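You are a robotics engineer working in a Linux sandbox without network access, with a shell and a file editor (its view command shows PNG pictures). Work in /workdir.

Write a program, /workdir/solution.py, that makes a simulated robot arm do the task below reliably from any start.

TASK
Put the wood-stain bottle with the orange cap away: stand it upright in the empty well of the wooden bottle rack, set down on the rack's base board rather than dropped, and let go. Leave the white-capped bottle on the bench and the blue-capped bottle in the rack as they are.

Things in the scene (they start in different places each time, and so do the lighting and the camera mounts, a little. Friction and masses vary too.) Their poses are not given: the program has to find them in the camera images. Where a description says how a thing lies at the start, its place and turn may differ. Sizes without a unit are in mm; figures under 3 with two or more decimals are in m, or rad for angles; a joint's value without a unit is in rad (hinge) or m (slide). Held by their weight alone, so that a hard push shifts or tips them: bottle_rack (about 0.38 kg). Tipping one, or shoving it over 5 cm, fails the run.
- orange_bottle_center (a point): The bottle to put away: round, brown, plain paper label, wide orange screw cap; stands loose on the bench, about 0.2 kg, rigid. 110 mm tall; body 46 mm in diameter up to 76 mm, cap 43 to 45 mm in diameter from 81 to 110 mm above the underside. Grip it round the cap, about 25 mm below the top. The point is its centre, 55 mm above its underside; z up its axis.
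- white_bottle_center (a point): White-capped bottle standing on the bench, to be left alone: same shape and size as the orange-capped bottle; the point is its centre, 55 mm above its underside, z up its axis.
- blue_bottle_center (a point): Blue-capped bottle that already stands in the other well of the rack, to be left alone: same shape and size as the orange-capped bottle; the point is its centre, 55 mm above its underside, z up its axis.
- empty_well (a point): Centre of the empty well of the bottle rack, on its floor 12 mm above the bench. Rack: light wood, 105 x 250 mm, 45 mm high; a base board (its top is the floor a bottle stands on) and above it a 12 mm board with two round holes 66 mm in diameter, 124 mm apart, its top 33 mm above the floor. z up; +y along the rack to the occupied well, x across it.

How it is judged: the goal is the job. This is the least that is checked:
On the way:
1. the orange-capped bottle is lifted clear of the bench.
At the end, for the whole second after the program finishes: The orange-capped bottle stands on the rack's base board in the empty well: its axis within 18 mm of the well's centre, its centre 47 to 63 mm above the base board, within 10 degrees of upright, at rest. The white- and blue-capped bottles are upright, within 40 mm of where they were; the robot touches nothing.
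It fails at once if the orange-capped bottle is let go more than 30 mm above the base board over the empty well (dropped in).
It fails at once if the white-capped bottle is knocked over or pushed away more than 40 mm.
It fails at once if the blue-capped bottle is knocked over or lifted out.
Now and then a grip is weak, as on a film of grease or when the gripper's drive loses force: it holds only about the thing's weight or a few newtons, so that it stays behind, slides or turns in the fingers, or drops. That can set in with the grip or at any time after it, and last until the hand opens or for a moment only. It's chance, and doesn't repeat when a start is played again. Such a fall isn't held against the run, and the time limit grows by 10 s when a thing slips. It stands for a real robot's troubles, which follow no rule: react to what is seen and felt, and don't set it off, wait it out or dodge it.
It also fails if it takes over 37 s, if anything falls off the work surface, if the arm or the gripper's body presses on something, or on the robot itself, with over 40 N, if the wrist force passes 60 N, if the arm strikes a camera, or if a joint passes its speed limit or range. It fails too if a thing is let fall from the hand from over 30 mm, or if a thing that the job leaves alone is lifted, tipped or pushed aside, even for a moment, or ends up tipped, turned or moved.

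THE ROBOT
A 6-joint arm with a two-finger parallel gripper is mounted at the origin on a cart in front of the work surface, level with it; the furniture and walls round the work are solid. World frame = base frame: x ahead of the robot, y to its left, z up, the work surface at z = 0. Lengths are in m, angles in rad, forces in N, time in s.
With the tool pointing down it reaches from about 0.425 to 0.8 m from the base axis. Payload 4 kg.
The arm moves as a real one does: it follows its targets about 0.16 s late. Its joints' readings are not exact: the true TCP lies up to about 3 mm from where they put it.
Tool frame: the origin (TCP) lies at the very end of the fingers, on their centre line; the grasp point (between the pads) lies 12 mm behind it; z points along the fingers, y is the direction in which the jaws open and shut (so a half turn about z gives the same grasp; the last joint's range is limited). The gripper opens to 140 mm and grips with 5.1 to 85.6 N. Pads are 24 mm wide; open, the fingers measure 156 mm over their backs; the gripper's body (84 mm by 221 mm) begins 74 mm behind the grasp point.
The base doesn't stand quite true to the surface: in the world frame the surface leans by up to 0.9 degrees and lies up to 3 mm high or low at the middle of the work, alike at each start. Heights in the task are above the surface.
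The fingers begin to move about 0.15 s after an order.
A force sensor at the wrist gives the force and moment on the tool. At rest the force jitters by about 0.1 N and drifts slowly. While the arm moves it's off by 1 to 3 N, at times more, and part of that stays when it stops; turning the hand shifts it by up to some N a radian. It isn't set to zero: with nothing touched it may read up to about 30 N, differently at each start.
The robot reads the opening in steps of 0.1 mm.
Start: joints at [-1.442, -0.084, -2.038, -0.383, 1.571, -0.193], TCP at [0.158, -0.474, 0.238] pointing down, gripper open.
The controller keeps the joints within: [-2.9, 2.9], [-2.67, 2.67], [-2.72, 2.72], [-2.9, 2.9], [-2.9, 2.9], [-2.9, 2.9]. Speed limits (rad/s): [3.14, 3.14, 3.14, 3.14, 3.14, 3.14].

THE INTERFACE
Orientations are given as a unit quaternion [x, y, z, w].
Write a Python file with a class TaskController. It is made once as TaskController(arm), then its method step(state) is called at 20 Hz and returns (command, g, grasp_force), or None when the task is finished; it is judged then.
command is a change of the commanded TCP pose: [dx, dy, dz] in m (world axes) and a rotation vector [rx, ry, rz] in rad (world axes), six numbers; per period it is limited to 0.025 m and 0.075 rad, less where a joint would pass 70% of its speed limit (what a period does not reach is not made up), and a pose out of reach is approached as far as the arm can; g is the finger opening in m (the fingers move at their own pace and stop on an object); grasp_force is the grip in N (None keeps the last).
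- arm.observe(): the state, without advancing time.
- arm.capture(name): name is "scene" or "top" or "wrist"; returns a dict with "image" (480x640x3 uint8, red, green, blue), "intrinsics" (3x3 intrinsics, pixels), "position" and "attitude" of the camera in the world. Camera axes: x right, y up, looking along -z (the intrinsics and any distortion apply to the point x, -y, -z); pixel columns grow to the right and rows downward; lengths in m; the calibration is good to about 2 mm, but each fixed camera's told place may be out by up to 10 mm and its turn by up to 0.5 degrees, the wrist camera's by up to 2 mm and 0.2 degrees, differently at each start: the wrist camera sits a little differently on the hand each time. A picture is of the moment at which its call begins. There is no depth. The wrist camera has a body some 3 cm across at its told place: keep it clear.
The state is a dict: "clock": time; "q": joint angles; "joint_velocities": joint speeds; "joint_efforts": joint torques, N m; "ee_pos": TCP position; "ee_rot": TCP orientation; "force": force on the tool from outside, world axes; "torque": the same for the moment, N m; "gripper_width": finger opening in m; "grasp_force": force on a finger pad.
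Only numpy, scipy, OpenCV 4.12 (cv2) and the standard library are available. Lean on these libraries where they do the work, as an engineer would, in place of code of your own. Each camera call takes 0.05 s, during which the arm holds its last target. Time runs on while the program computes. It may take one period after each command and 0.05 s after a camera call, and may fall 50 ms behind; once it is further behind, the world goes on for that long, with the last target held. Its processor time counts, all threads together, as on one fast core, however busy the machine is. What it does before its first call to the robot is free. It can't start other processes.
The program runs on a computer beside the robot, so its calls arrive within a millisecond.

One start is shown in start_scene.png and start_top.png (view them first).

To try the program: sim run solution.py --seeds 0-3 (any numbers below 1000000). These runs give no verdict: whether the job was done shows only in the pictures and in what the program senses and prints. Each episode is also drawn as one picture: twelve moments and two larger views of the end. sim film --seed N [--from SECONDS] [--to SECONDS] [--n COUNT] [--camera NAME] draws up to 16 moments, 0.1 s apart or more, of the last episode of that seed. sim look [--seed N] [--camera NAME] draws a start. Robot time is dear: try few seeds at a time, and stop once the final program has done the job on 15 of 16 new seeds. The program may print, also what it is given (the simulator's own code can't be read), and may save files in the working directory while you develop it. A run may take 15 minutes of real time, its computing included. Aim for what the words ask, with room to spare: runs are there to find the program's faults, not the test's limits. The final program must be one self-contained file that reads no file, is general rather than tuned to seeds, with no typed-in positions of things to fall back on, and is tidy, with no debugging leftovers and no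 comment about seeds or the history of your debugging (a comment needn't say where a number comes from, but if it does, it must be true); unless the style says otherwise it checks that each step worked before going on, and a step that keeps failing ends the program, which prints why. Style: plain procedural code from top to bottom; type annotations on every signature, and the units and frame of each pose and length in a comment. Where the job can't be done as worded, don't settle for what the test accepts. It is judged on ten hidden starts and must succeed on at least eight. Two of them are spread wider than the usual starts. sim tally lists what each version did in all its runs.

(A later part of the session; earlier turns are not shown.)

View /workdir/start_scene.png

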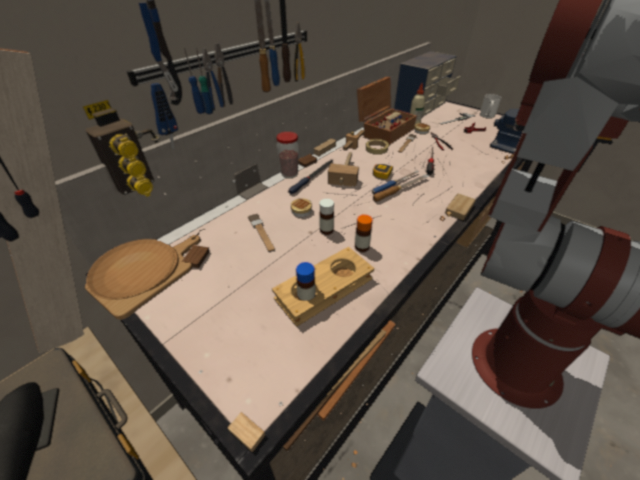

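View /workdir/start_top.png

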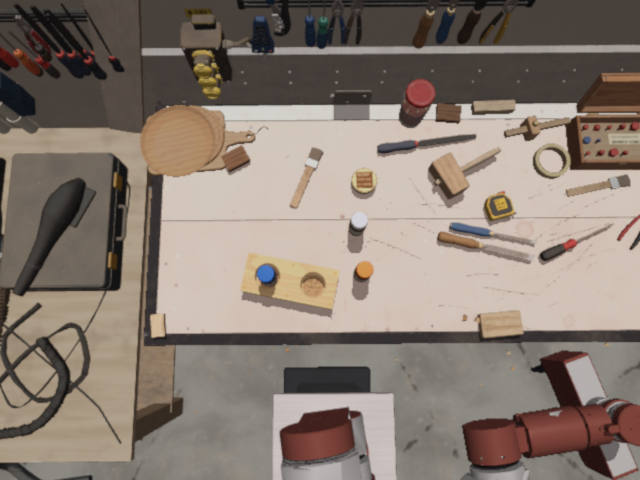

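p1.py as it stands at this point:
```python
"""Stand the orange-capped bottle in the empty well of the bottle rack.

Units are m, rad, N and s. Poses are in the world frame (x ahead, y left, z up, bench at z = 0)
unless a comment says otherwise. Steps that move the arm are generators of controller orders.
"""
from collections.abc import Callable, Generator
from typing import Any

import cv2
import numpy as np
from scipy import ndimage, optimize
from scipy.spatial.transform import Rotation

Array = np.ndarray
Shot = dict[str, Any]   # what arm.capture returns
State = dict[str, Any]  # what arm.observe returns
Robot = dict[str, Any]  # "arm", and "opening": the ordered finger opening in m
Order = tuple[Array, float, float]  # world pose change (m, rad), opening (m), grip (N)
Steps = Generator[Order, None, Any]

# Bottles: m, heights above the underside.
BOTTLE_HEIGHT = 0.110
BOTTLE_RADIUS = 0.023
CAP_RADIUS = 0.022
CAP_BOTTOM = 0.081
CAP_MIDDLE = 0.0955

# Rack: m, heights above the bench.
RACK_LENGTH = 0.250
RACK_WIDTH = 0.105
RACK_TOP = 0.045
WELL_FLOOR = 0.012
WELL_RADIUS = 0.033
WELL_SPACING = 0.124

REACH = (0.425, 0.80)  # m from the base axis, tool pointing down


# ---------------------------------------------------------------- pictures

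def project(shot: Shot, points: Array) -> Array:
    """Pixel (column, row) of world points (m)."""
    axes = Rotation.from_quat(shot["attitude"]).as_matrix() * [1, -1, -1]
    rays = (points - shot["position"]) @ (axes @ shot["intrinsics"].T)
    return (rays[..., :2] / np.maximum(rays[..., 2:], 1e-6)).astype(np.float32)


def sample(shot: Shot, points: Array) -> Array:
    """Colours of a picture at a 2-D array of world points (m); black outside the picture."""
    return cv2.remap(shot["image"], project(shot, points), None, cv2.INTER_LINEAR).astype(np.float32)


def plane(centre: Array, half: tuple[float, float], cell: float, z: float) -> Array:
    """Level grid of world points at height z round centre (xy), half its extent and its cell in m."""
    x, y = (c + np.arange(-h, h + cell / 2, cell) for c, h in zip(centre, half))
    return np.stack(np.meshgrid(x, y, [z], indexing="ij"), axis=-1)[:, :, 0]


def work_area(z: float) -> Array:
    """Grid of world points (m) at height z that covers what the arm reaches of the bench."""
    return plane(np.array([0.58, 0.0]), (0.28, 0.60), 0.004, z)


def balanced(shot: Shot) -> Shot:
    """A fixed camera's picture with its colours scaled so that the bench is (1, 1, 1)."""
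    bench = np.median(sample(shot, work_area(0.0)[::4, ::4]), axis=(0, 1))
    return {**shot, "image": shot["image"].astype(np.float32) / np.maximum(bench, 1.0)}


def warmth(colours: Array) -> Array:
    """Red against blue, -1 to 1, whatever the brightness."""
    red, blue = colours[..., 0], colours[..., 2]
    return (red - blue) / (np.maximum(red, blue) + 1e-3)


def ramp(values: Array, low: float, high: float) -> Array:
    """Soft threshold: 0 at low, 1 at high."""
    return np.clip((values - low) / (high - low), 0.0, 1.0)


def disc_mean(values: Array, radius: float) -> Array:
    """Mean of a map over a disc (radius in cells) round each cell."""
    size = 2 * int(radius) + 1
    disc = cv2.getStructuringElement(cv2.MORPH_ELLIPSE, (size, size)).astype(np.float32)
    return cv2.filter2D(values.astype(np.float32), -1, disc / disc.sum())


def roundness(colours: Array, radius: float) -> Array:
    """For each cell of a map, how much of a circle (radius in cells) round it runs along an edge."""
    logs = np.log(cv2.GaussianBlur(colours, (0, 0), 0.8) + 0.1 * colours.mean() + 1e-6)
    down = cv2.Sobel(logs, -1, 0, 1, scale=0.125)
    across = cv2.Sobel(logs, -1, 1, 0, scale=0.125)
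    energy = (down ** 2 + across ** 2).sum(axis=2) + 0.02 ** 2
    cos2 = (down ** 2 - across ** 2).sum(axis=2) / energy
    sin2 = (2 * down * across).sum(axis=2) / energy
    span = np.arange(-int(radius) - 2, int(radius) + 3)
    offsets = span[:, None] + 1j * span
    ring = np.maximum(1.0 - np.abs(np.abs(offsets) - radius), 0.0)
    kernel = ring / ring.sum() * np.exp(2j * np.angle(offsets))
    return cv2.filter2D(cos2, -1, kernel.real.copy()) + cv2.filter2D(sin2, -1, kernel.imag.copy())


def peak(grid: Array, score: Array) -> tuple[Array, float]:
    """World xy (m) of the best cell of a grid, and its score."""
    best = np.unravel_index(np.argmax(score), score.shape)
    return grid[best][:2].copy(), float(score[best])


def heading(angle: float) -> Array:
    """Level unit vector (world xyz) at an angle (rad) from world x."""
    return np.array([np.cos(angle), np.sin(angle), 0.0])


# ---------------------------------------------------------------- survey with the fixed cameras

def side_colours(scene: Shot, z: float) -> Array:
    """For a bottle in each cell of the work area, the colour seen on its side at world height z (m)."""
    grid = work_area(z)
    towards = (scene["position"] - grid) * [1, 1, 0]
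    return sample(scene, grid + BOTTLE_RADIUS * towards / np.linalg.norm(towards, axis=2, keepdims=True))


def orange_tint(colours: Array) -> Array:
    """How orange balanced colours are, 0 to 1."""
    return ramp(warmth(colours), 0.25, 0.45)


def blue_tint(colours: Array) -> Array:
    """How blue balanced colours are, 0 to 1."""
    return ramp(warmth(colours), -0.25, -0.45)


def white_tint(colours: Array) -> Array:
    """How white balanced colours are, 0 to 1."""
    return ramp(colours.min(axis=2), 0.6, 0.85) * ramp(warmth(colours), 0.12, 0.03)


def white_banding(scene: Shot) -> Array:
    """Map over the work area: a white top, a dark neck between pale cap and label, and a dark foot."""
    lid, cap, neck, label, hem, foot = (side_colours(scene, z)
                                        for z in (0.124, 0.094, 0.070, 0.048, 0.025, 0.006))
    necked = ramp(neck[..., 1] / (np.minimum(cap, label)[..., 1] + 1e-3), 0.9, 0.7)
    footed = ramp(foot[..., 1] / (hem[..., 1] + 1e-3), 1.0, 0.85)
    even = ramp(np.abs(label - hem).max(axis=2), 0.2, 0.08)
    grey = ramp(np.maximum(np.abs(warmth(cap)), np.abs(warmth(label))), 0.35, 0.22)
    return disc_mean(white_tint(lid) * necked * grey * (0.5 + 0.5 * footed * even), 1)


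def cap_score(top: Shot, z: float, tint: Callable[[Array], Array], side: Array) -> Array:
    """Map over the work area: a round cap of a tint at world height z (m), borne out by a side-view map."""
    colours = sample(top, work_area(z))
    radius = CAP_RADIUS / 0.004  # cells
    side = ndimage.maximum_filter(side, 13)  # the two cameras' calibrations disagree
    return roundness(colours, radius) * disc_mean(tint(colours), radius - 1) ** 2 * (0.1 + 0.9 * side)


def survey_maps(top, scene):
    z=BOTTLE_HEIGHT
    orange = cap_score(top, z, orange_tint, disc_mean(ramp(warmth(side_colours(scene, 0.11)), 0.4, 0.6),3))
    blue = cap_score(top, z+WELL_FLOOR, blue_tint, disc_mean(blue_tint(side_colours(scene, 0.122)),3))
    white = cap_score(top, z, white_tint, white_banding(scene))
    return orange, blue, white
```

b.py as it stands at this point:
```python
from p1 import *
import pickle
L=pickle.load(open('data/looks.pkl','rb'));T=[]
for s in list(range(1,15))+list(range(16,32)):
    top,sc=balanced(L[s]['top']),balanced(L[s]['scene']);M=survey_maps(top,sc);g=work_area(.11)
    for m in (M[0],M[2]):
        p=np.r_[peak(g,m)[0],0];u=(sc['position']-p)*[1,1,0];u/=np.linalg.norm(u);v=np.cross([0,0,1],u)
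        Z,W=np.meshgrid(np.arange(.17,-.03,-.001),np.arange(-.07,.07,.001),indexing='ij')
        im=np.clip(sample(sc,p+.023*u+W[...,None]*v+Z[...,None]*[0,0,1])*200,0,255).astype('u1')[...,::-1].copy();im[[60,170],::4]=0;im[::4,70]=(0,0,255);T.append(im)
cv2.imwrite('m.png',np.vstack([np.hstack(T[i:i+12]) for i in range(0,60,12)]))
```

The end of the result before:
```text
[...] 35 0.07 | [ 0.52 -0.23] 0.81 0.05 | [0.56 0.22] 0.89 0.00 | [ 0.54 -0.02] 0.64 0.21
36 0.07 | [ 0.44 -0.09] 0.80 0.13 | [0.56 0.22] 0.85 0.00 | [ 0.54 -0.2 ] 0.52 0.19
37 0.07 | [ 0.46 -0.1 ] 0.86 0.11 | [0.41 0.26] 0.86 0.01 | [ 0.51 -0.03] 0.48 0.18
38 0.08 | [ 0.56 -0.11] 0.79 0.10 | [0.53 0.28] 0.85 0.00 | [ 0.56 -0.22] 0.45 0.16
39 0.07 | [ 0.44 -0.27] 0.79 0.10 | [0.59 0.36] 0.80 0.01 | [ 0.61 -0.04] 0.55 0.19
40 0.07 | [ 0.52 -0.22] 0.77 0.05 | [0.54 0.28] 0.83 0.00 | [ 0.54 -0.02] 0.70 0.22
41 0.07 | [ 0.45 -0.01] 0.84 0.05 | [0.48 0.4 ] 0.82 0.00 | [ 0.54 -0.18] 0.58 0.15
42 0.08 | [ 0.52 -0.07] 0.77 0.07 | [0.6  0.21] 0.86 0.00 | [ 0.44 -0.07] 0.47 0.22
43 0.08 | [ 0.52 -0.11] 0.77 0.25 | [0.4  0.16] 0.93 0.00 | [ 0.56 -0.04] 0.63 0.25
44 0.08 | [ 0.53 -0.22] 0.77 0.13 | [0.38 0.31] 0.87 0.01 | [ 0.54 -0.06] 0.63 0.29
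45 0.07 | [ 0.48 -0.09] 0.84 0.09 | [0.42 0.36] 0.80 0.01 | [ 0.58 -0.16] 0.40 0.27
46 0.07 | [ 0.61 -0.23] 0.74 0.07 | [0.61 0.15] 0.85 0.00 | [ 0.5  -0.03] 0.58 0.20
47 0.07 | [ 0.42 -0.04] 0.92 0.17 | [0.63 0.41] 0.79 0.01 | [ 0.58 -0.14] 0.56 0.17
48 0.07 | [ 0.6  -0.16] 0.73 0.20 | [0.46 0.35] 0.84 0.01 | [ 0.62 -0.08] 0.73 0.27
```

```bash
cd /workdir; python3 - <<'E'
s=open('p1.py').read()
s=s[:s.index('def survey_maps')]+'''def fit_rack(top: Shot, blue: Array) -> tuple[Array, float, float]:
    """Empty well (world xy, m), angle from it to the other well (rad from world x) and fit, 0 to 1."""
    grid = plane(blue, (0.24, 0.24), 0.004, RACK_TOP)
    wood = ramp(warmth(sample(top, grid)), 0.08, 0.16)
    offsets = grid[4:-4, 4:-4] - grid.mean(axis=(0, 1))  # the blue bottle may stand off-centre
    fits = []
    for angle in np.radians(np.arange(0, 360, 3)):
        along = np.abs(offsets @ heading(angle) + WELL_SPACING / 2) - RACK_LENGTH / 2
        outside = np.maximum(along, np.abs(offsets @ heading(angle + np.pi / 2)) - RACK_WIDTH / 2)
        template = (-np.sign(outside) * (np.abs(outside) < 0.016)).astype(np.float32)
        match = cv2.matchTemplate(wood, template, cv2.TM_CCORR) / np.sum(template > 0)
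        occupied, score = peak(plane(blue, (0.016, 0.016), 0.004, RACK_TOP), match)
        fits.append((occupied - WELL_SPACING * heading(angle)[:2], angle, score))
    return max(fits, key=lambda fit: fit[2])


def survey(arm: Any) -> Layout | None:
    """Rough places of the bottles and the rack from the fixed cameras; None if one is not seen."""
    top, scene = balanced(arm.capture("top")), balanced(arm.capture("scene"))
    grid = work_area(BOTTLE_HEIGHT)
    orange_side = disc_mean(ramp(warmth(side_colours(scene, BOTTLE_HEIGHT)), 0.4, 0.6), 3)
    orange, orange_score = peak(grid, cap_score(top, BOTTLE_HEIGHT, orange_tint, orange_side))
    blue_top = WELL_FLOOR + BOTTLE_HEIGHT  # world z, m
    blue_side = disc_mean(blue_tint(side_colours(scene, blue_top)), 3)
    blue, blue_score = peak(grid, cap_score(top, blue_top, blue_tint, blue_side))
    white = cap_score(top, BOTTLE_HEIGHT, white_tint, white_banding(scene))
    well, rack_angle, rack_score = fit_rack(top, blue)
    if min(orange_score, blue_score, rack_score) < 0.3 or white.max() < 0.15:
        return None
    return {"orange": orange, "blue": blue, "whites": grid[white > 0.65 * white.max()][:, :2],
            "well": well, "rack_angle": rack_angle, "top": top, "scene": scene}

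'''
s=s.replace('Order = tuple','Layout = dict[str, Any]\nOrder = tuple')
open('p2.py','w').write(s)
E
cat > mo.py <<'E'

PERIOD=.05; GRIP=30.
def pointing_down(yaw): return Rotation.from_euler("xz", [np.pi, yaw])
def hold(robot, seconds):
    for _ in range(round(seconds/PERIOD)): yield np.zeros(6), robot["opening"], GRIP
def settle(robot):
    yield from hold(robot,.15)
    for _ in range(16):
        if np.abs(robot["arm"].observe()["joint_velocities"]).max()<.01: return
        yield from hold(robot,PERIOD)
def glide(robot,points,rot,speed):
    st=robot['arm'].observe(); P=np.vstack([st['ee_pos'],points]);turn=(rot*Rotation.from_quat(st['ee_rot']).inv()).as_rotvec()
    d=np.r_[0,np.cumsum(np.linalg.norm(np.diff(P,axis=0),axis=1))];a=np.linalg.norm(turn)
    T=max(1.5*d[-1]/speed,1.5*a/1.3,np.sqrt(6*d[-1]/1.5),np.sqrt(6*a/5),.1)
    u=np.linspace(0,1,int(np.ceil(T/PERIOD))+1);u=u*u*(3-2*u)
    Q=np.column_stack([np.interp(u*d[-1],d,c) for c in P.T]+[u[:,None]*turn])
    for c in np.diff(Q,axis=0): yield c,robot['opening'],GRIP
    yield from settle(robot)
    st=robot['arm'].observe();print(round(st['clock'],2),'err',(st['ee_pos']-P[-1])*1e3,(rot*Rotation.from_quat(st['ee_rot']).inv()).magnitude())
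def swing(robot,p,rot):
    P=np.linspace(robot['arm'].observe()['ee_pos'],p,30)[1:];r=np.linalg.norm(P[:,:2],axis=1);P[:,:2]*=(np.maximum(r,.44)/r)[:,None]
    yield from glide(robot,P,rot,.48)
def run(arm):
    robot=dict(arm=arm,opening=.14);L=survey(arm);print({k:L[k] for k in('orange','blue','well','rack_angle')})
    w,o=L['well'],L['orange'];yaw=L['rack_angle']-np.pi/2
    yield from swing(robot,np.r_[w,.2]-.05*heading(yaw),pointing_down(yaw))
    s=arm.capture('wrist');g=plane(w,(.08,.08),.001,RACK_TOP);w,sc=peak(g,roundness(sample(s,g),33));print('well',w,sc)
    yaw=np.arctan2(o[1],o[0]);D=pointing_down(yaw)
    yield from swing(robot,np.r_[o,.17],D)
    s=arm.capture('wrist');g=plane(o,(.06,.06),.001,.11);c=sample(s,g);o,sc=peak(g,roundness(c,22)*disc_mean(orange_tint(c),20));print('cap',o,sc)
    robot['opening']=.075
    yield from glide(robot,np.r_[o,.13],D,.3);arm.capture('wrist')
    yield from glide(robot,np.r_[o,.08],D,.2);arm.capture('wrist')
    robot['opening']=0.;yield from hold(robot,.9);arm.capture('wrist')
    yield from glide(robot,np.r_[o,.22],D,.25);arm.capture('wrist')
    yield from glide(robot,[np.r_[w,.22],np.r_[w,.155]],D,.3);[arm.capture(n) for n in('wrist','scene','top')]
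    yield from glide(robot,np.r_[w,.105],D,.1)
    f0=arm.observe()['force']
    for i in range(28):
        yield np.array([0,0,-.0008,0,0,0]),0.,GRIP
        st=arm.observe();print(st['ee_pos'][2].round(4),(st['force']-f0).round(1))
        if (st['force']-f0)[2]>4:break
    for i in range(7):
        yield from hold(robot,.05);st=arm.observe();print('h',st['ee_pos'][2].round(4),(st['force']-f0).round(1))
    robot['opening']=.08;yield from hold(robot,.7)
    yield from glide(robot,np.r_[w,.19],D,.3);[arm.capture(n) for n in('wrist','scene','top')]
    if TILT:
        yield from glide(robot,np.r_[.58,0,.28],Rotation.from_rotvec([.5,.4,.5])*D,.4)
        yield from glide(robot,np.r_[.58,0,.28],Rotation.from_rotvec([-.5,-.3,-.5])*D,.4)
class TaskController:
    def __init__(self,arm): self.steps=run(arm)
    def step(self,state): return next(self.steps,None)
E
cat > logwrap.py <<'E'

import pickle as _p, time as _t
np.set_printoptions(precision=4,suppress=True)
class _Arm:
    def __init__(s,a): s.a=a; s.shots=[]
    def observe(s): return s.a.observe()
    def capture(s,n):
        st=s.a.observe(); c=s.a.capture(n); s.shots.append((n,st,c)); return c
_TC=TaskController
class TaskController:
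    def __init__(s,arm): s.arm=_Arm(arm); s.c=_TC(s.arm); s.log=[]; s.name=f'data/run_{_t.time_ns()}.pkl'; s.next=36
    def step(s,st):
        try: r=s.c.step(st)
        except Exception:
            import traceback; print(traceback.format_exc()); r=None
        s.log.append((st,r))
        if r is None:
            _p.dump((s.log,s.arm.shots),open(s.name,'wb')); print(s.name)
        return r
E
python3 - <<'E'
from p2 import *
import pickle,time
L=pickle.load(open('data/looks.pkl','rb'))
class A:
    def capture(s,n): return L[k][n]
for k in L:
    t=time.time();r=survey(A());t=time.time()-t;print(k,round(t,2),r['well'].round(2),np.degrees(r['rack_angle']).round(),round(fit_rack(r['top'],r['blue'])[2],2),len(r['whites']),np.ptp(r['whites'],axis=0).round(2),end=' || ')
E
(cat p2.py; echo TILT=1; cat mo.py logwrap.py) > t.py; sim run t.py --seeds 6;(cat p2.py; echo TILT=0; cat mo.py logwrap.py) > t.py; sim run t.py --seeds 23
```

```text
1 0.24 [0.65 0.26] 114.0 0.73 12 [0.01 0.01] || 2 0.24 [0.42 0.25] 69.0 0.88 12 [0.01 0.01] || 3 0.24 [0.49 0.14] 93.0 0.87 9 [0.01 0.01] || 4 0.23 [0.55 0.16] 69.0 0.84 14 [0.01 0.02] || 5 0.24 [0.59 0.06] 78.0 0.81 15 [0.02 0.01] || 6 0.24 [0.57 0.16] 81.0 0.69 12 [0.02 0.01] || 7 0.24 [0.4 0.2] 75.0 0.82 13 [0.01 0.01] || 8 0.22 [0.49 0.22] 105.0 0.83 12 [0.02 0.01] || 9 0.2 [0.67 0.25] 105.0 0.57 16 [0.02 0.02] || 10 0.18 [0.55 0.11] 72.0 0.9 11 [0.01 0.01] || 11 0.19 [0.41 0.19] 66.0 0.85 9 [0.01 0.01] || 12 0.19 [0.56 0.17] 75.0 0.85 16 [0.02 0.01] || 13 0.18 [0.57 0.29] 78.0 0.71 9 [0.01 0.01] || 14 0.19 [0.55 0.2 ] 108.0 0.74 8 [0.01 0.01] || 15 0.2 [0.57 0.25] 66.0 0.84 13 [0.02 0.01] || 16 0.19 [0.42 0.21] 84.0 0.79 12 [0.01 0.01] || 17 0.19 [0.65 0.22] 84.0 0.74 14 [0.01 0.01] || 18 0.18 [0.49 0.21] 69.0 0.86 12 [0.01 0.01] || 19 0.18 [0.59 0.17] 66.0 0.85 12 [0.01 0.01] || 20 0.19 [0.54 0.19] 90.0 0.81 10 [0.01 0.01] || 21 0.19 [0.47 0.18] 69.0 0.88 10 [0.01 0.01] || 22 0.18 [0.58 0.15] 99.0 0.76 13 [0.01 0.01] || 23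 0.19 [0.46 0.2 ] 69.0 0.88 11 [0.01 0.01] || 24 0.19 [0.39 0.2 ] 90.0 0.8 10 [0.02 0.01] || 25 0.18 [0.47 0.16] 84.0 0.85 19 [0.04 0.04] || 26 0.17 [0.46 0.17] 99.0 0.84 13 [0.01 0.01] || 27 0.19 [0.59 0.19] 81.0 0.8 13 [0.02 0.01] || 28 0.22 [0.43 0.26] 66.0 0.91 16 [0.02 0.02] || 29 0.22 [0.47 0.1 ] 78.0 0.88 11 [0.01 0.01] || 30 0.22 [0.44 0.13] 96.0 0.88 11 [0.01 0.01] || 31 0.22 [0.6  0.19] 90.0 0.74 12 [0.01 0.01] || 32 0.23 [0.43 0.19] 81.0 0.91 14 [0.02 0.02] || 33 0.23 [0.43 0.11] 78.0 0.81 25 [0.32 0.08] || 34 0.23 [0.41 0.24] 99.0 0.79 11 [0.01 0.01] || 35 0.23 [0.61 0.11] 114.0 0.8 14 [0.01 0.01] || 36 0.23 [0.54 0.1 ] 84.0 0.71 14 [0.01 0.02] || 37 0.23 [0.43 0.13] 102.0 0.88 13 [0.02 0.01] || 38 0.23 [0.54 0.15] 96.0 0.79 15 [0.01 0.02] || 39 0.23 [0.57 0.23] 81.0 0.79 14 [0.01 0.02] || 40 0.23 [0.49 0.17] 66.0 0.89 8 [0.01 0.01] || 41 0.23 [0.51 0.28] 108.0 0.74 9 [0.01 0.01] || 42 0.22 [0.63 0.08] 99.0 0.66 13 [0.01 0.02] || 43 0.22 [0.44 0.05] 108.0 0.82 13 [0.01 0.01] || 44 0.22 [0.44 0.2 ] 114.0 0.81 12 [0.01 0.01] || 45 0.22 [0.45 0.24] 105.0 0.87 17 [0.04 0.12] || 46 0.22 [0.61 0.03] 96.0 0.68 13 [0.01 0.01] || 47 0.23 [0.58 0.29] 69.0 0.76 15 [0.02 0.01] || 48 0.22 [0.48 0.23] 99.0 0.76 12 [0.01 0.01] || seed 6: ran (21.68 s, 0.08 s of it while the program computed)
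  peaks (forces smoothed over 0.04 s; joint_speed as a share of its limit): {'wrist_N': 8.66, 'joint_speed': 0.67}
  printed:
    {'orange': array([ 0.372, -0.252]), 'blue': array([0.596, 0.284]), 'well': array([0.579 , 0.1567]), 'rack_angle': np.float64(1.4660765716752369)}
    2.88 err [-0.2874 -1.985   3.3292] 0.008898028267806318
    well [0.58   0.1607] 0.9376418590545654
    4.68 err [0.7095 1.0994 0.4041] 0.002190554169565838
    cap [ 0.373 -0.247] 0.8907687067985535
    5.53 err [ 0.0558 -1.1535  0.5399] 0.0016026122319203378
    6.43 err [0.1854 0.0365 0.0961] 0.0003210846367240377
    8.78 err [-0.36    0.5352 -0.9884] 0.002060615186943743
    11.78 err [0.3614 0.1753 1.4293] 0.0020717723892913448
    13.03 err [ 0.3249 -0.2798  0.3384] 0.0007224698720540134
    0.1052 [ 0.5 -0.3 -0. ]
    0.1051 [0.4 0.2 0.2]
    0.1047 [0.2 0.1 0.3]
    0.1041 [ 0.5 -0.1  0.2]
    0.1031 [ 0.2 -0.7 -0. ]
    0.1022 [ 0.3 -0.9 -0.3]
    0.1013 [-0.  -0.3  0. ]
    0.1005 [-0.4 -0.2 -0.1]
    0.0997 [-0.2  0.2  0.2]
    0.0989 [-0.   0.3 -0.3]
    0.0981 [ 0.1 -0.   0. ]
    0.0973 [0.4 0.1 0. ]
    0.0965 [-0.  -0.6  0.2]
    0.0957 [ 0.4 -0.4 -0.1]
    0.0949 [ 0.2 -0.3  0.5]
    0.0941 [ 0.3 -0.5  0.7]
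    0.0933 [ 0.2 -0.6  0.4]
    0.0925 [ 0.1 -0.4 -0.3]
    0.0917 [-0.1  0.3 -0.1]
    0.0909 [ 0.2 -0.5  0.1]
    0.0901 [-0.1 -0.2 -0.3]
    0.0893 [-0.3 -0.2  0.6]
    0.0885 [0.3 0.  0.4]
    0.0877 [-0.  -0.2  0.2]
    0.0869 [-0.3 -0.1  0.4]
    0.0861 [-0.2  0.1  0.2]
    0.0855 [-1.7 -1.1  5.1]
    h 0.0854 [-1.5 -0.5  6.3]
    h 0.0854 [-1.7 -1.1  8.2]
    h 0.0854 [-2.5 -1.3  9.2]
    h 0.0854 [-2.4 -1.   9.7]
    h 0.0854 [-2.6 -0.9  9.8]
    h 0.0854 [-2.7 -1.1 10. ]
    h 0.0854 [-2.9 -1.1 10.2]
    16.53 err [-0.3795 -0.2161 -1.0001] 0.0016769318260201574
    18.18 err [0.2364 0.1958 0.7304] 0.0013194221503713141
    20.38 err [-0.0083 -0.2575  0.542 ] 0.0018824144688552756
    data/run_1799188375741445995.pkl
seed 6 drawn, picture: /workdir/pics/film_3_6.png
1 run
seed 23: ran (16.6 s, 0.1 s of it while the program computed)
  peaks (forces smoothed over 0.04 s; joint_speed as a share of its limit): {'wrist_N': 13.84, 'joint_speed': 0.34}
  printed:
    {'orange': array([ 0.596, -0.032]), 'blue': array([0.508, 0.312]), 'well': array([0.4636, 0.2002]), 'rack_angle': np.float64(1.2042771838760873)}
    3.05 err [ 0.0006 -2.0793  3.4677] 0.009424201716948445
    well [0.4636 0.2072] 0.911547064781189
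    4.6 err [-0.0407  1.2834 -0.2099] 0.0012828828584827
    cap [ 0.607 -0.028] 0.89347904920578
    5.4 err [ 0.1639 -0.8988  0.5645] 0.0010128146541069339
    6.2 err [ 0.6306 -0.0349  0.6649] 0.0012308734265929254
    8.5 err [-0.6149  0.2462 -1.2548] 0.0023530457157497947
    10.7 err [0.5616 0.2801 1.9483] 0.0033701709574626483
    11.95 err [ 0.3093 -0.2638  0.1165] 0.0005779948454670093
    0.105 [-0.2  0.1  0. ]
    0.1049 [-0.3  0.1 -0.2]
    0.1046 [-0.   0.3  0. ]
    0.1039 [-0.2  0.1 -0.1]
    0.103 [-0.5 -0.1  0. ]
    0.1021 [-0.4  0.2  0.2]
    0.1012 [-0.3  0.1  0. ]
    0.1004 [-0.1 -0.3 -0.1]
    0.0996 [ 0.1 -0.   0.2]
    0.0988 [-0.1 -0.4  0.4]
    0.098 [ 0.4 -0.1 -0. ]
    0.0972 [ 0.4 -0.3 -0.1]
    0.0964 [ 0.1 -0.2 -0.3]
    0.0956 [ 0.5 -0.5 -0.3]
    0.0948 [ 0.  -0.5 -0.1]
    0.094 [-0.1 -0.   0.1]
    0.0932 [ 0.2 -0.  -0. ]
    0.0924 [ 0.  -0.2 -0.2]
    0.0916 [ 0.  -0.2  0. ]
    0.0911 [-0.3 -1.   3.3]
    0.0911 [-1.8 -1.   6.8]
    h 0.0911 [-2.9 -0.8  9.2]
    h 0.0911 [-3.6 -0.8 12.4]
    h 0.091 [-4.1 -1.3 14.5]
    h 0.091 [-4.4 -1.2 15.1]
    h 0.091 [-4.1 -1.4 15.1]
    h 0.091 [-4.2 -1.2 15.2]
    h 0.091 [-4.1 -1.3 15.2]
    15.15 err [-0.6467 -0.1485 -1.1123] 0.0022598057335409963
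    data/run_1799188407413648143.pkl
seed 23 drawn, picture: /workdir/pics/film_4_23.png
1 run
```

```bash
cd /workdir; cat > v.py <<'E'
import pickle,glob,numpy as np,cv2
np.set_printoptions(precision=4,suppress=True)
T=[]
for f in sorted(glob.glob('data/run*')):
    log,sh=pickle.load(open(f,'rb'));T+=[c['image'][...,::-1] for n,s,c in sh if n=='wrist']
for st,r in log[118:175]: print(round(st['clock'],2),st['ee_pos'][2].round(4),st['force'].round(1),round(st['gripper_width'],4),round(st['grasp_force'],1),r[1],abs(st['joint_velocities']).max().round(3))
cv2.imwrite('m.png',cv2.resize(np.vstack([np.hstack(T[i:i+4]) for i in range(0,16,4)]),None,fx=.75,fy=.75,interpolation=3))
E
python3 v.py
```

View /workdir/m.png

View /workdir/pics/film_3_6.png

```text
6.3 0.0805 [-13.4   8.2  -1.4] 0.075 0.0 0.0 0.005
6.35 0.0804 [-12.9   8.2  -1.6] 0.075 0.0 0.0 0.004
6.4 0.0802 [-13.1   8.2  -1.2] 0.075 0.0 0.0 0.004
6.45 0.08 [-13.3   8.4  -1.2] 0.0702 0.0 0.0 0.003
6.5 0.0799 [-13.4   8.3  -1.3] 0.0612 0.0 0.0 0.002
6.55 0.0798 [-13.3   8.1  -1.3] 0.0508 0.0 0.0 0.002
6.6 0.0797 [-13.3   7.8  -1.5] 0.0424 30.1 0.0 0.022
6.65 0.0797 [-13.3   8.1  -1.2] 0.0422 30.0 0.0 0.002
6.7 0.0797 [-13.    8.1  -0.9] 0.0422 30.0 0.0 0.002
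6.75 0.0797 [-13.3   8.1  -1. ] 0.0422 30.0 0.0 0.002
6.8 0.0797 [-13.2   8.   -0.7] 0.0422 30.0 0.0 0.003
6.85 0.0797 [-13.2   8.1  -0.8] 0.0422 30.0 0.0 0.003
6.9 0.0797 [-13.1   8.   -0.6] 0.0422 30.0 0.0 0.001
6.95 0.0797 [-13.2   8.   -0.6] 0.0422 30.0 0.0 0.001
7.0 0.0797 [-13.3   7.9  -0.5] 0.0422 30.0 0.0 0.001
7.05 0.0797 [-13.3   8.2  -0.5] 0.0422 30.0 0.0 0.001
7.1 0.0797 [-13.3   7.9  -0.3] 0.0422 30.0 0.0 0.0
7.15 0.0797 [-13.3   7.8  -0.1] 0.0422 30.0 0.0 0.001
7.25 0.0797 [-13.4   8.1  -0.1] 0.0422 30.0 0.0 0.001
7.3 0.0797 [-13.3   8.   -0.2] 0.0422 30.0 0.0 0.004
7.35 0.0797 [-11.9   7.4  -2.8] 0.0422 30.0 0.0 0.133
7.4 0.08 [-13.1   8.7  -5.7] 0.0422 30.0 0.0 0.25
7.45 0.0828 [-13.5   9.5  -7.7] 0.0422 30.0 0.0 0.327
7.5 0.0895 [-12.5   9.9  -6.3] 0.0422 30.0 0.0 0.391
7.55 0.0987 [-11.9   8.3  -5.4] 0.0422 30.0 0.0 0.49
7.6 0.1086 [-11.    7.8  -4.4] 0.0422 30.0 0.0 0.586
7.65 0.1192 [-10.5   8.7  -5.3] 0.0422 30.0 0.0 0.654
7.7 0.1306 [-11.9   8.5  -5.5] 0.0422 30.0 0.0 0.691
7.75 0.1426 [-12.2   8.6  -5.5] 0.0422 30.0 0.0 0.712
7.8 0.1549 [-13.5   8.5  -3.8] 0.0422 30.0 0.0 0.716
7.85 0.1671 [-14.8   8.   -4.9] 0.0422 30.0 0.0 0.698
7.9 0.1786 [-14.6   6.8  -3.1] 0.0422 30.0 0.0 0.658
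7.95 0.1893 [-12.4   8.7  -3.5] 0.0422 30.0 0.0 0.595
8.0 0.1987 [-12.6   9.2  -2.7] 0.0422 30.0 0.0 0.509
8.05 0.2067 [-11.7   9.   -4.1] 0.0422 30.0 0.0 0.405
8.1 0.2127 [-13.1   8.3  -3.3] 0.0422 30.0 0.0 0.28
8.15 0.2165 [-12.8   8.1  -1.6] 0.0422 30.0 0.0 0.167
8.2 0.218 [-13.1   9.   -2.6] 0.0422 30.0 0.0 0.102
8.25 0.218 [-13.2   8.7  -3.3] 0.0422 30.0 0.0 0.063
8.3 0.2175 [-13.6   8.7  -3.8] 0.0422 30.0 0.0 0.035
8.35 0.2175 [-13.3   8.5  -4.2] 0.0422 30.0 0.0 0.015
8.4 0.218 [-13.1   8.4  -3.6] 0.0422 30.0 0.0 0.018
8.45 0.2185 [-13.1   8.3  -3.6] 0.0422 30.0 0.0 0.012
8.5 0.2187 [-12.5   8.5  -3.7] 0.0422 30.0 0.0 0.007
8.6 0.2191 [-13.1   8.3  -3.9] 0.0422 30.0 0.0 0.003
8.65 0.2192 [-12.8   8.6  -4.1] 0.0422 30.0 0.0 0.009
8.7 0.2196 [-12.7   8.   -4.1] 0.0422 30.0 0.0 0.034
8.75 0.22 [-12.8   7.   -3.4] 0.0422 30.0 0.0 0.082
8.8 0.22 [-13.    6.6  -3.9] 0.0422 30.0 0.0 0.151
8.85 0.2198 [-14.5   8.4  -5.3] 0.0422 30.0 0.0 0.205
8.9 0.2197 [-12.2   7.6  -3.2] 0.0422 30.0 0.0 0.249
8.95 0.2198 [-11.2   6.7  -3.8] 0.0422 30.0 0.0 0.289
9.0 0.22 [-10.6   7.   -4.3] 0.0422 30.0 0.0 0.324
9.05 0.2202 [-12.6   8.1  -3.9] 0.0422 30.0 0.0 0.35
9.1 0.2204 [-11.4   6.5  -2.7] 0.0422 30.0 0.0 0.371
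9.15 0.2205 [-11.2   8.   -4.6] 0.0422 30.0 0.0 0.388
9.2 0.2207 [-12.5   8.6  -2.7] 0.0422 30.0 0.0 0.397
```

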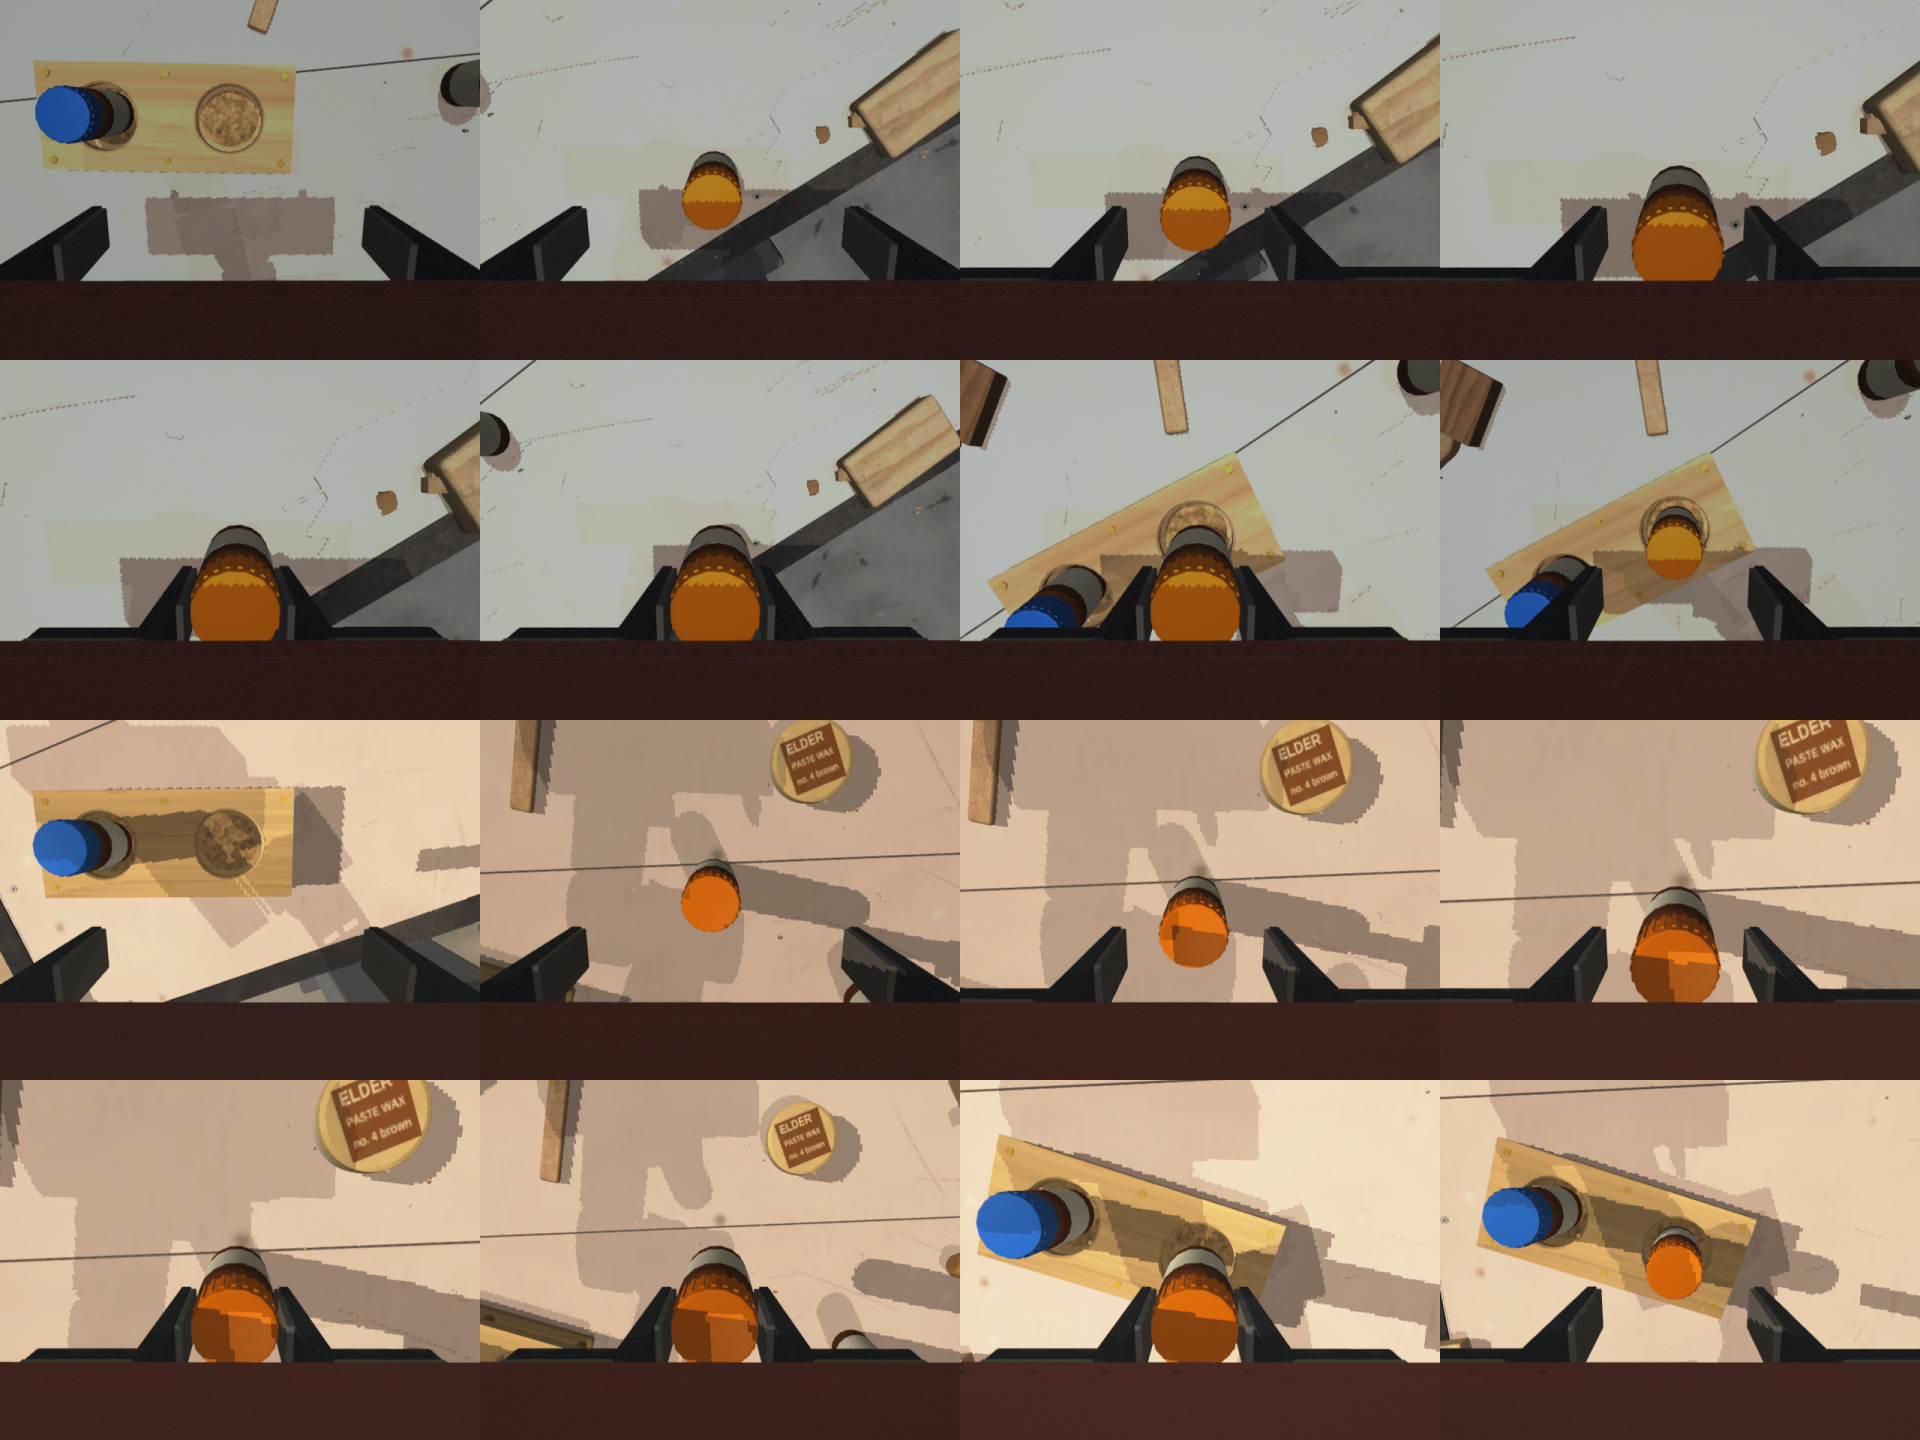

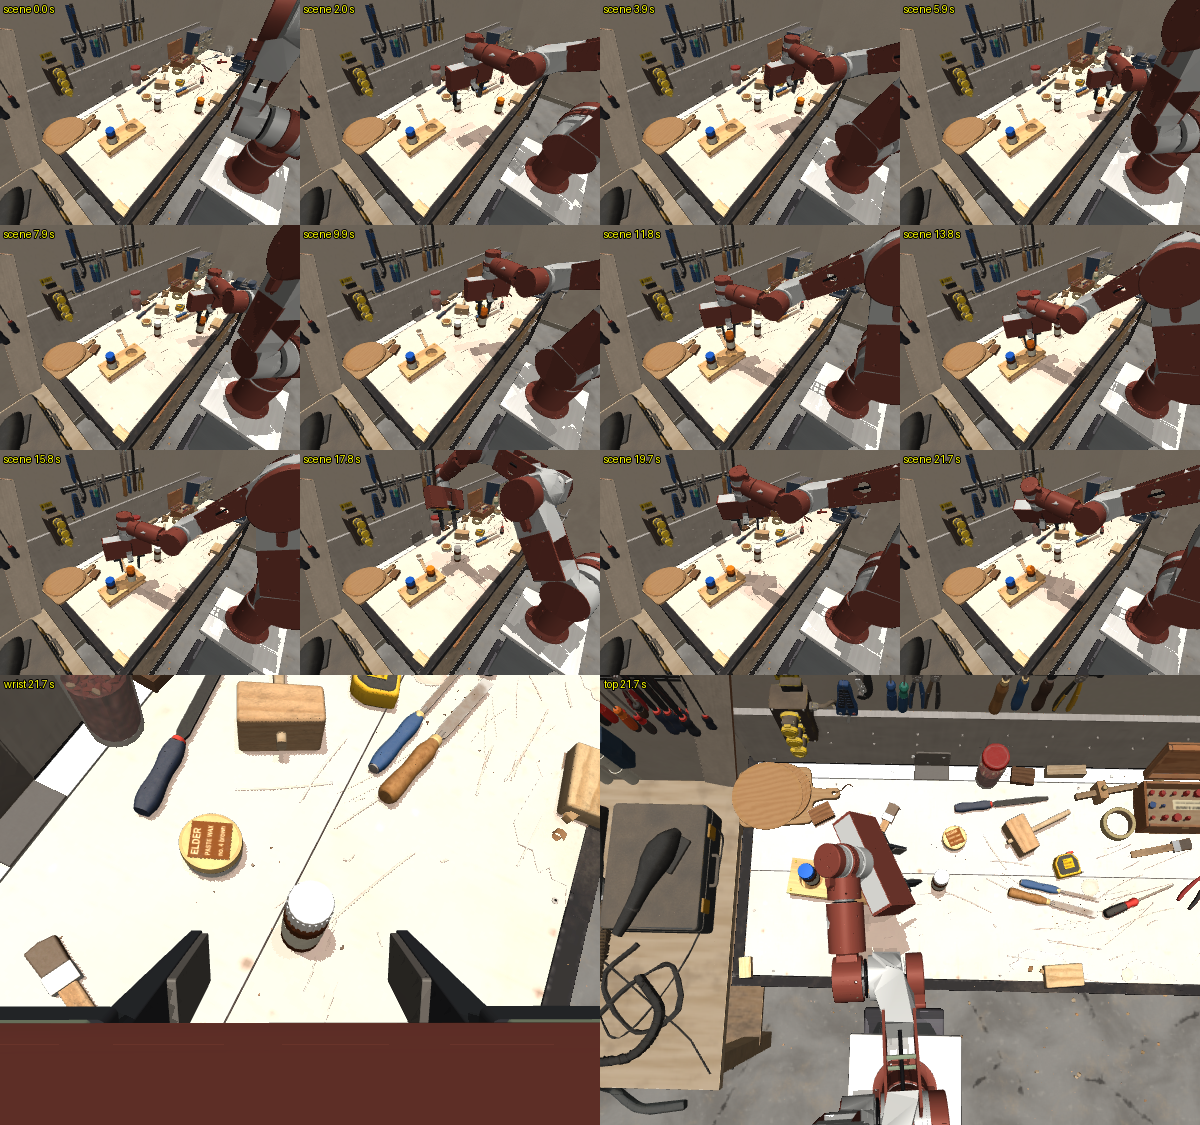

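```bash
cd /workdir; cat > k.py <<'E'
import pickle,glob,numpy as np,cv2
from scipy.spatial.transform import Rotation as R
from scipy.optimize import least_squares
np.set_printoptions(precision=4,suppress=True)
S=[];T=[]
for f in sorted(glob.glob('data/run*')):
    log,sh=pickle.load(open(f,'rb'));S+=[s for s,r in log][::3];T+=[c['image'] for n,s,c in sh if n=='wrist']
q=np.array([s['q'] for s in S]);p=np.array([s['ee_pos'] for s in S]);r=R.from_quat([s['ee_rot'] for s in S])
def fk(x,s):
    rv=lambda a,v:R.from_rotvec(np.outer(a,v))
    A=rv(q[:,0],[0,0,1]);B=A*rv(q[:,1],[0,1,0]);C=B*rv(-q[:,2],[0,1,0]);D=C*rv(q[:,3],[0,1,0]);E=D*rv(s[0]*(q[:,4]-np.pi/2),[0,0,1]);F=E*rv(s[1]*q[:,5],[1,0,0])
    return A.apply([x[0],x[1],x[2]])+B.apply([0,0,x[3]])+C.apply([0,0,x[4]])+D.apply([0,0,x[5]])+E.apply([x[6],0,0]),F*R.from_rotvec(x[7:10])
for s in[(1,1),(1,-1),(-1,1),(-1,-1)]:
    def res(x):
        a,b=fk(x,s);return np.r_[(a-p).ravel(),(b*r.inv()).as_rotvec().ravel()]
    o=least_squares(res,[0,0,.2,.4,.4,.2,.2,0,1.5,0]);print(s,o.x,abs(o.fun).max(),R.from_rotvec(o.x[7:]).as_matrix().round(2).tolist())
O=[]
for i in (0,1,5,6,8,9,13,14):
    c=T[i].astype('f4');w=(c[...,0]-c[...,2])/(np.maximum(c[...,0],c[...,2])+1e-3)
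    O.append(np.hstack([T[i][...,::-1],cv2.applyColorMap(np.clip(w*255,0,255).astype('u1'),2)])[:380])
cv2.imwrite('m.png',cv2.resize(np.hstack([np.vstack(O[:4]),np.vstack(O[4:])]),None,fx=.7,fy=.7,interpolation=3))
for i in (5,13): print([tuple(int(x) for x in T[i][v,315]) for v in range(214,380,6)])
E
python3 k.py
```

View /workdir/m.png

```text
(1, 1) [ 0.      0.0957  0.3016  0.3155  0.3128  0.2271  0.2605  2.2214 -0.
  2.2214] 3.886577644191414e-15 [[0.0, 0.0, 1.0], [-0.0, -1.0, 0.0], [1.0, -0.0, -0.0]]
(1, -1) [-0.      0.0957  0.3016  0.3155  0.3128  0.2271  0.2605 -2.0185  0.3792
 -2.0185] 1.6081336332316045 [[-0.0, -0.0, 1.0], [-0.36, -0.93, -0.0], [0.93, -0.36, -0.0]]
(-1, 1) [0.0092 0.0955 0.1267 0.2801 0.3086 0.222  0.0521 2.2012 0.0107 2.251 ] 1.090473206294344 [[-0.02, 0.01, 1.0], [-0.0, -1.0, 0.01], [1.0, 0.0, 0.02]]
(-1, -1) [ 0.0092  0.0955  0.1267  0.2801  0.3086  0.222   0.0521 -2.0221  0.3808
 -2.0221] 2.071803827313106 [[-0.0, -0.0, 1.0], [-0.36, -0.93, -0.0], [0.93, -0.36, -0.0]]
[(181, 178, 163), (78, 70, 61), (82, 79, 70), (81, 81, 71), (84, 82, 73), (79, 72, 63), (33, 16, 11), (56, 30, 18), (86, 45, 18), (94, 47, 11), (97, 51, 16), (103, 52, 10), (181, 123, 24), (182, 123, 27), (181, 122, 23), (153, 80, 15), (153, 78, 15), (153, 77, 13), (151, 77, 10), (150, 76, 10), (151, 76, 11), (153, 79, 19), (150, 75, 10), (152, 79, 16), (149, 76, 15), (149, 75, 10), (150, 76, 11), (45, 24, 21)]
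[(189, 160, 136), (169, 142, 121), (105, 97, 81), (109, 101, 87), (105, 99, 84), (66, 51, 41), (45, 28, 22), (63, 37, 24), (106, 52, 14), (86, 42, 14), (103, 52, 11), (175, 84, 16), (188, 88, 10), (189, 91, 14), (191, 91, 14), (188, 90, 11), (189, 89, 12), (159, 80, 19), (162, 82, 22), (160, 80, 18), (159, 79, 18), (160, 81, 25), (160, 81, 24), (161, 83, 27), (157, 78, 16), (159, 80, 25), (157, 80, 21), (99, 51, 24)]
```

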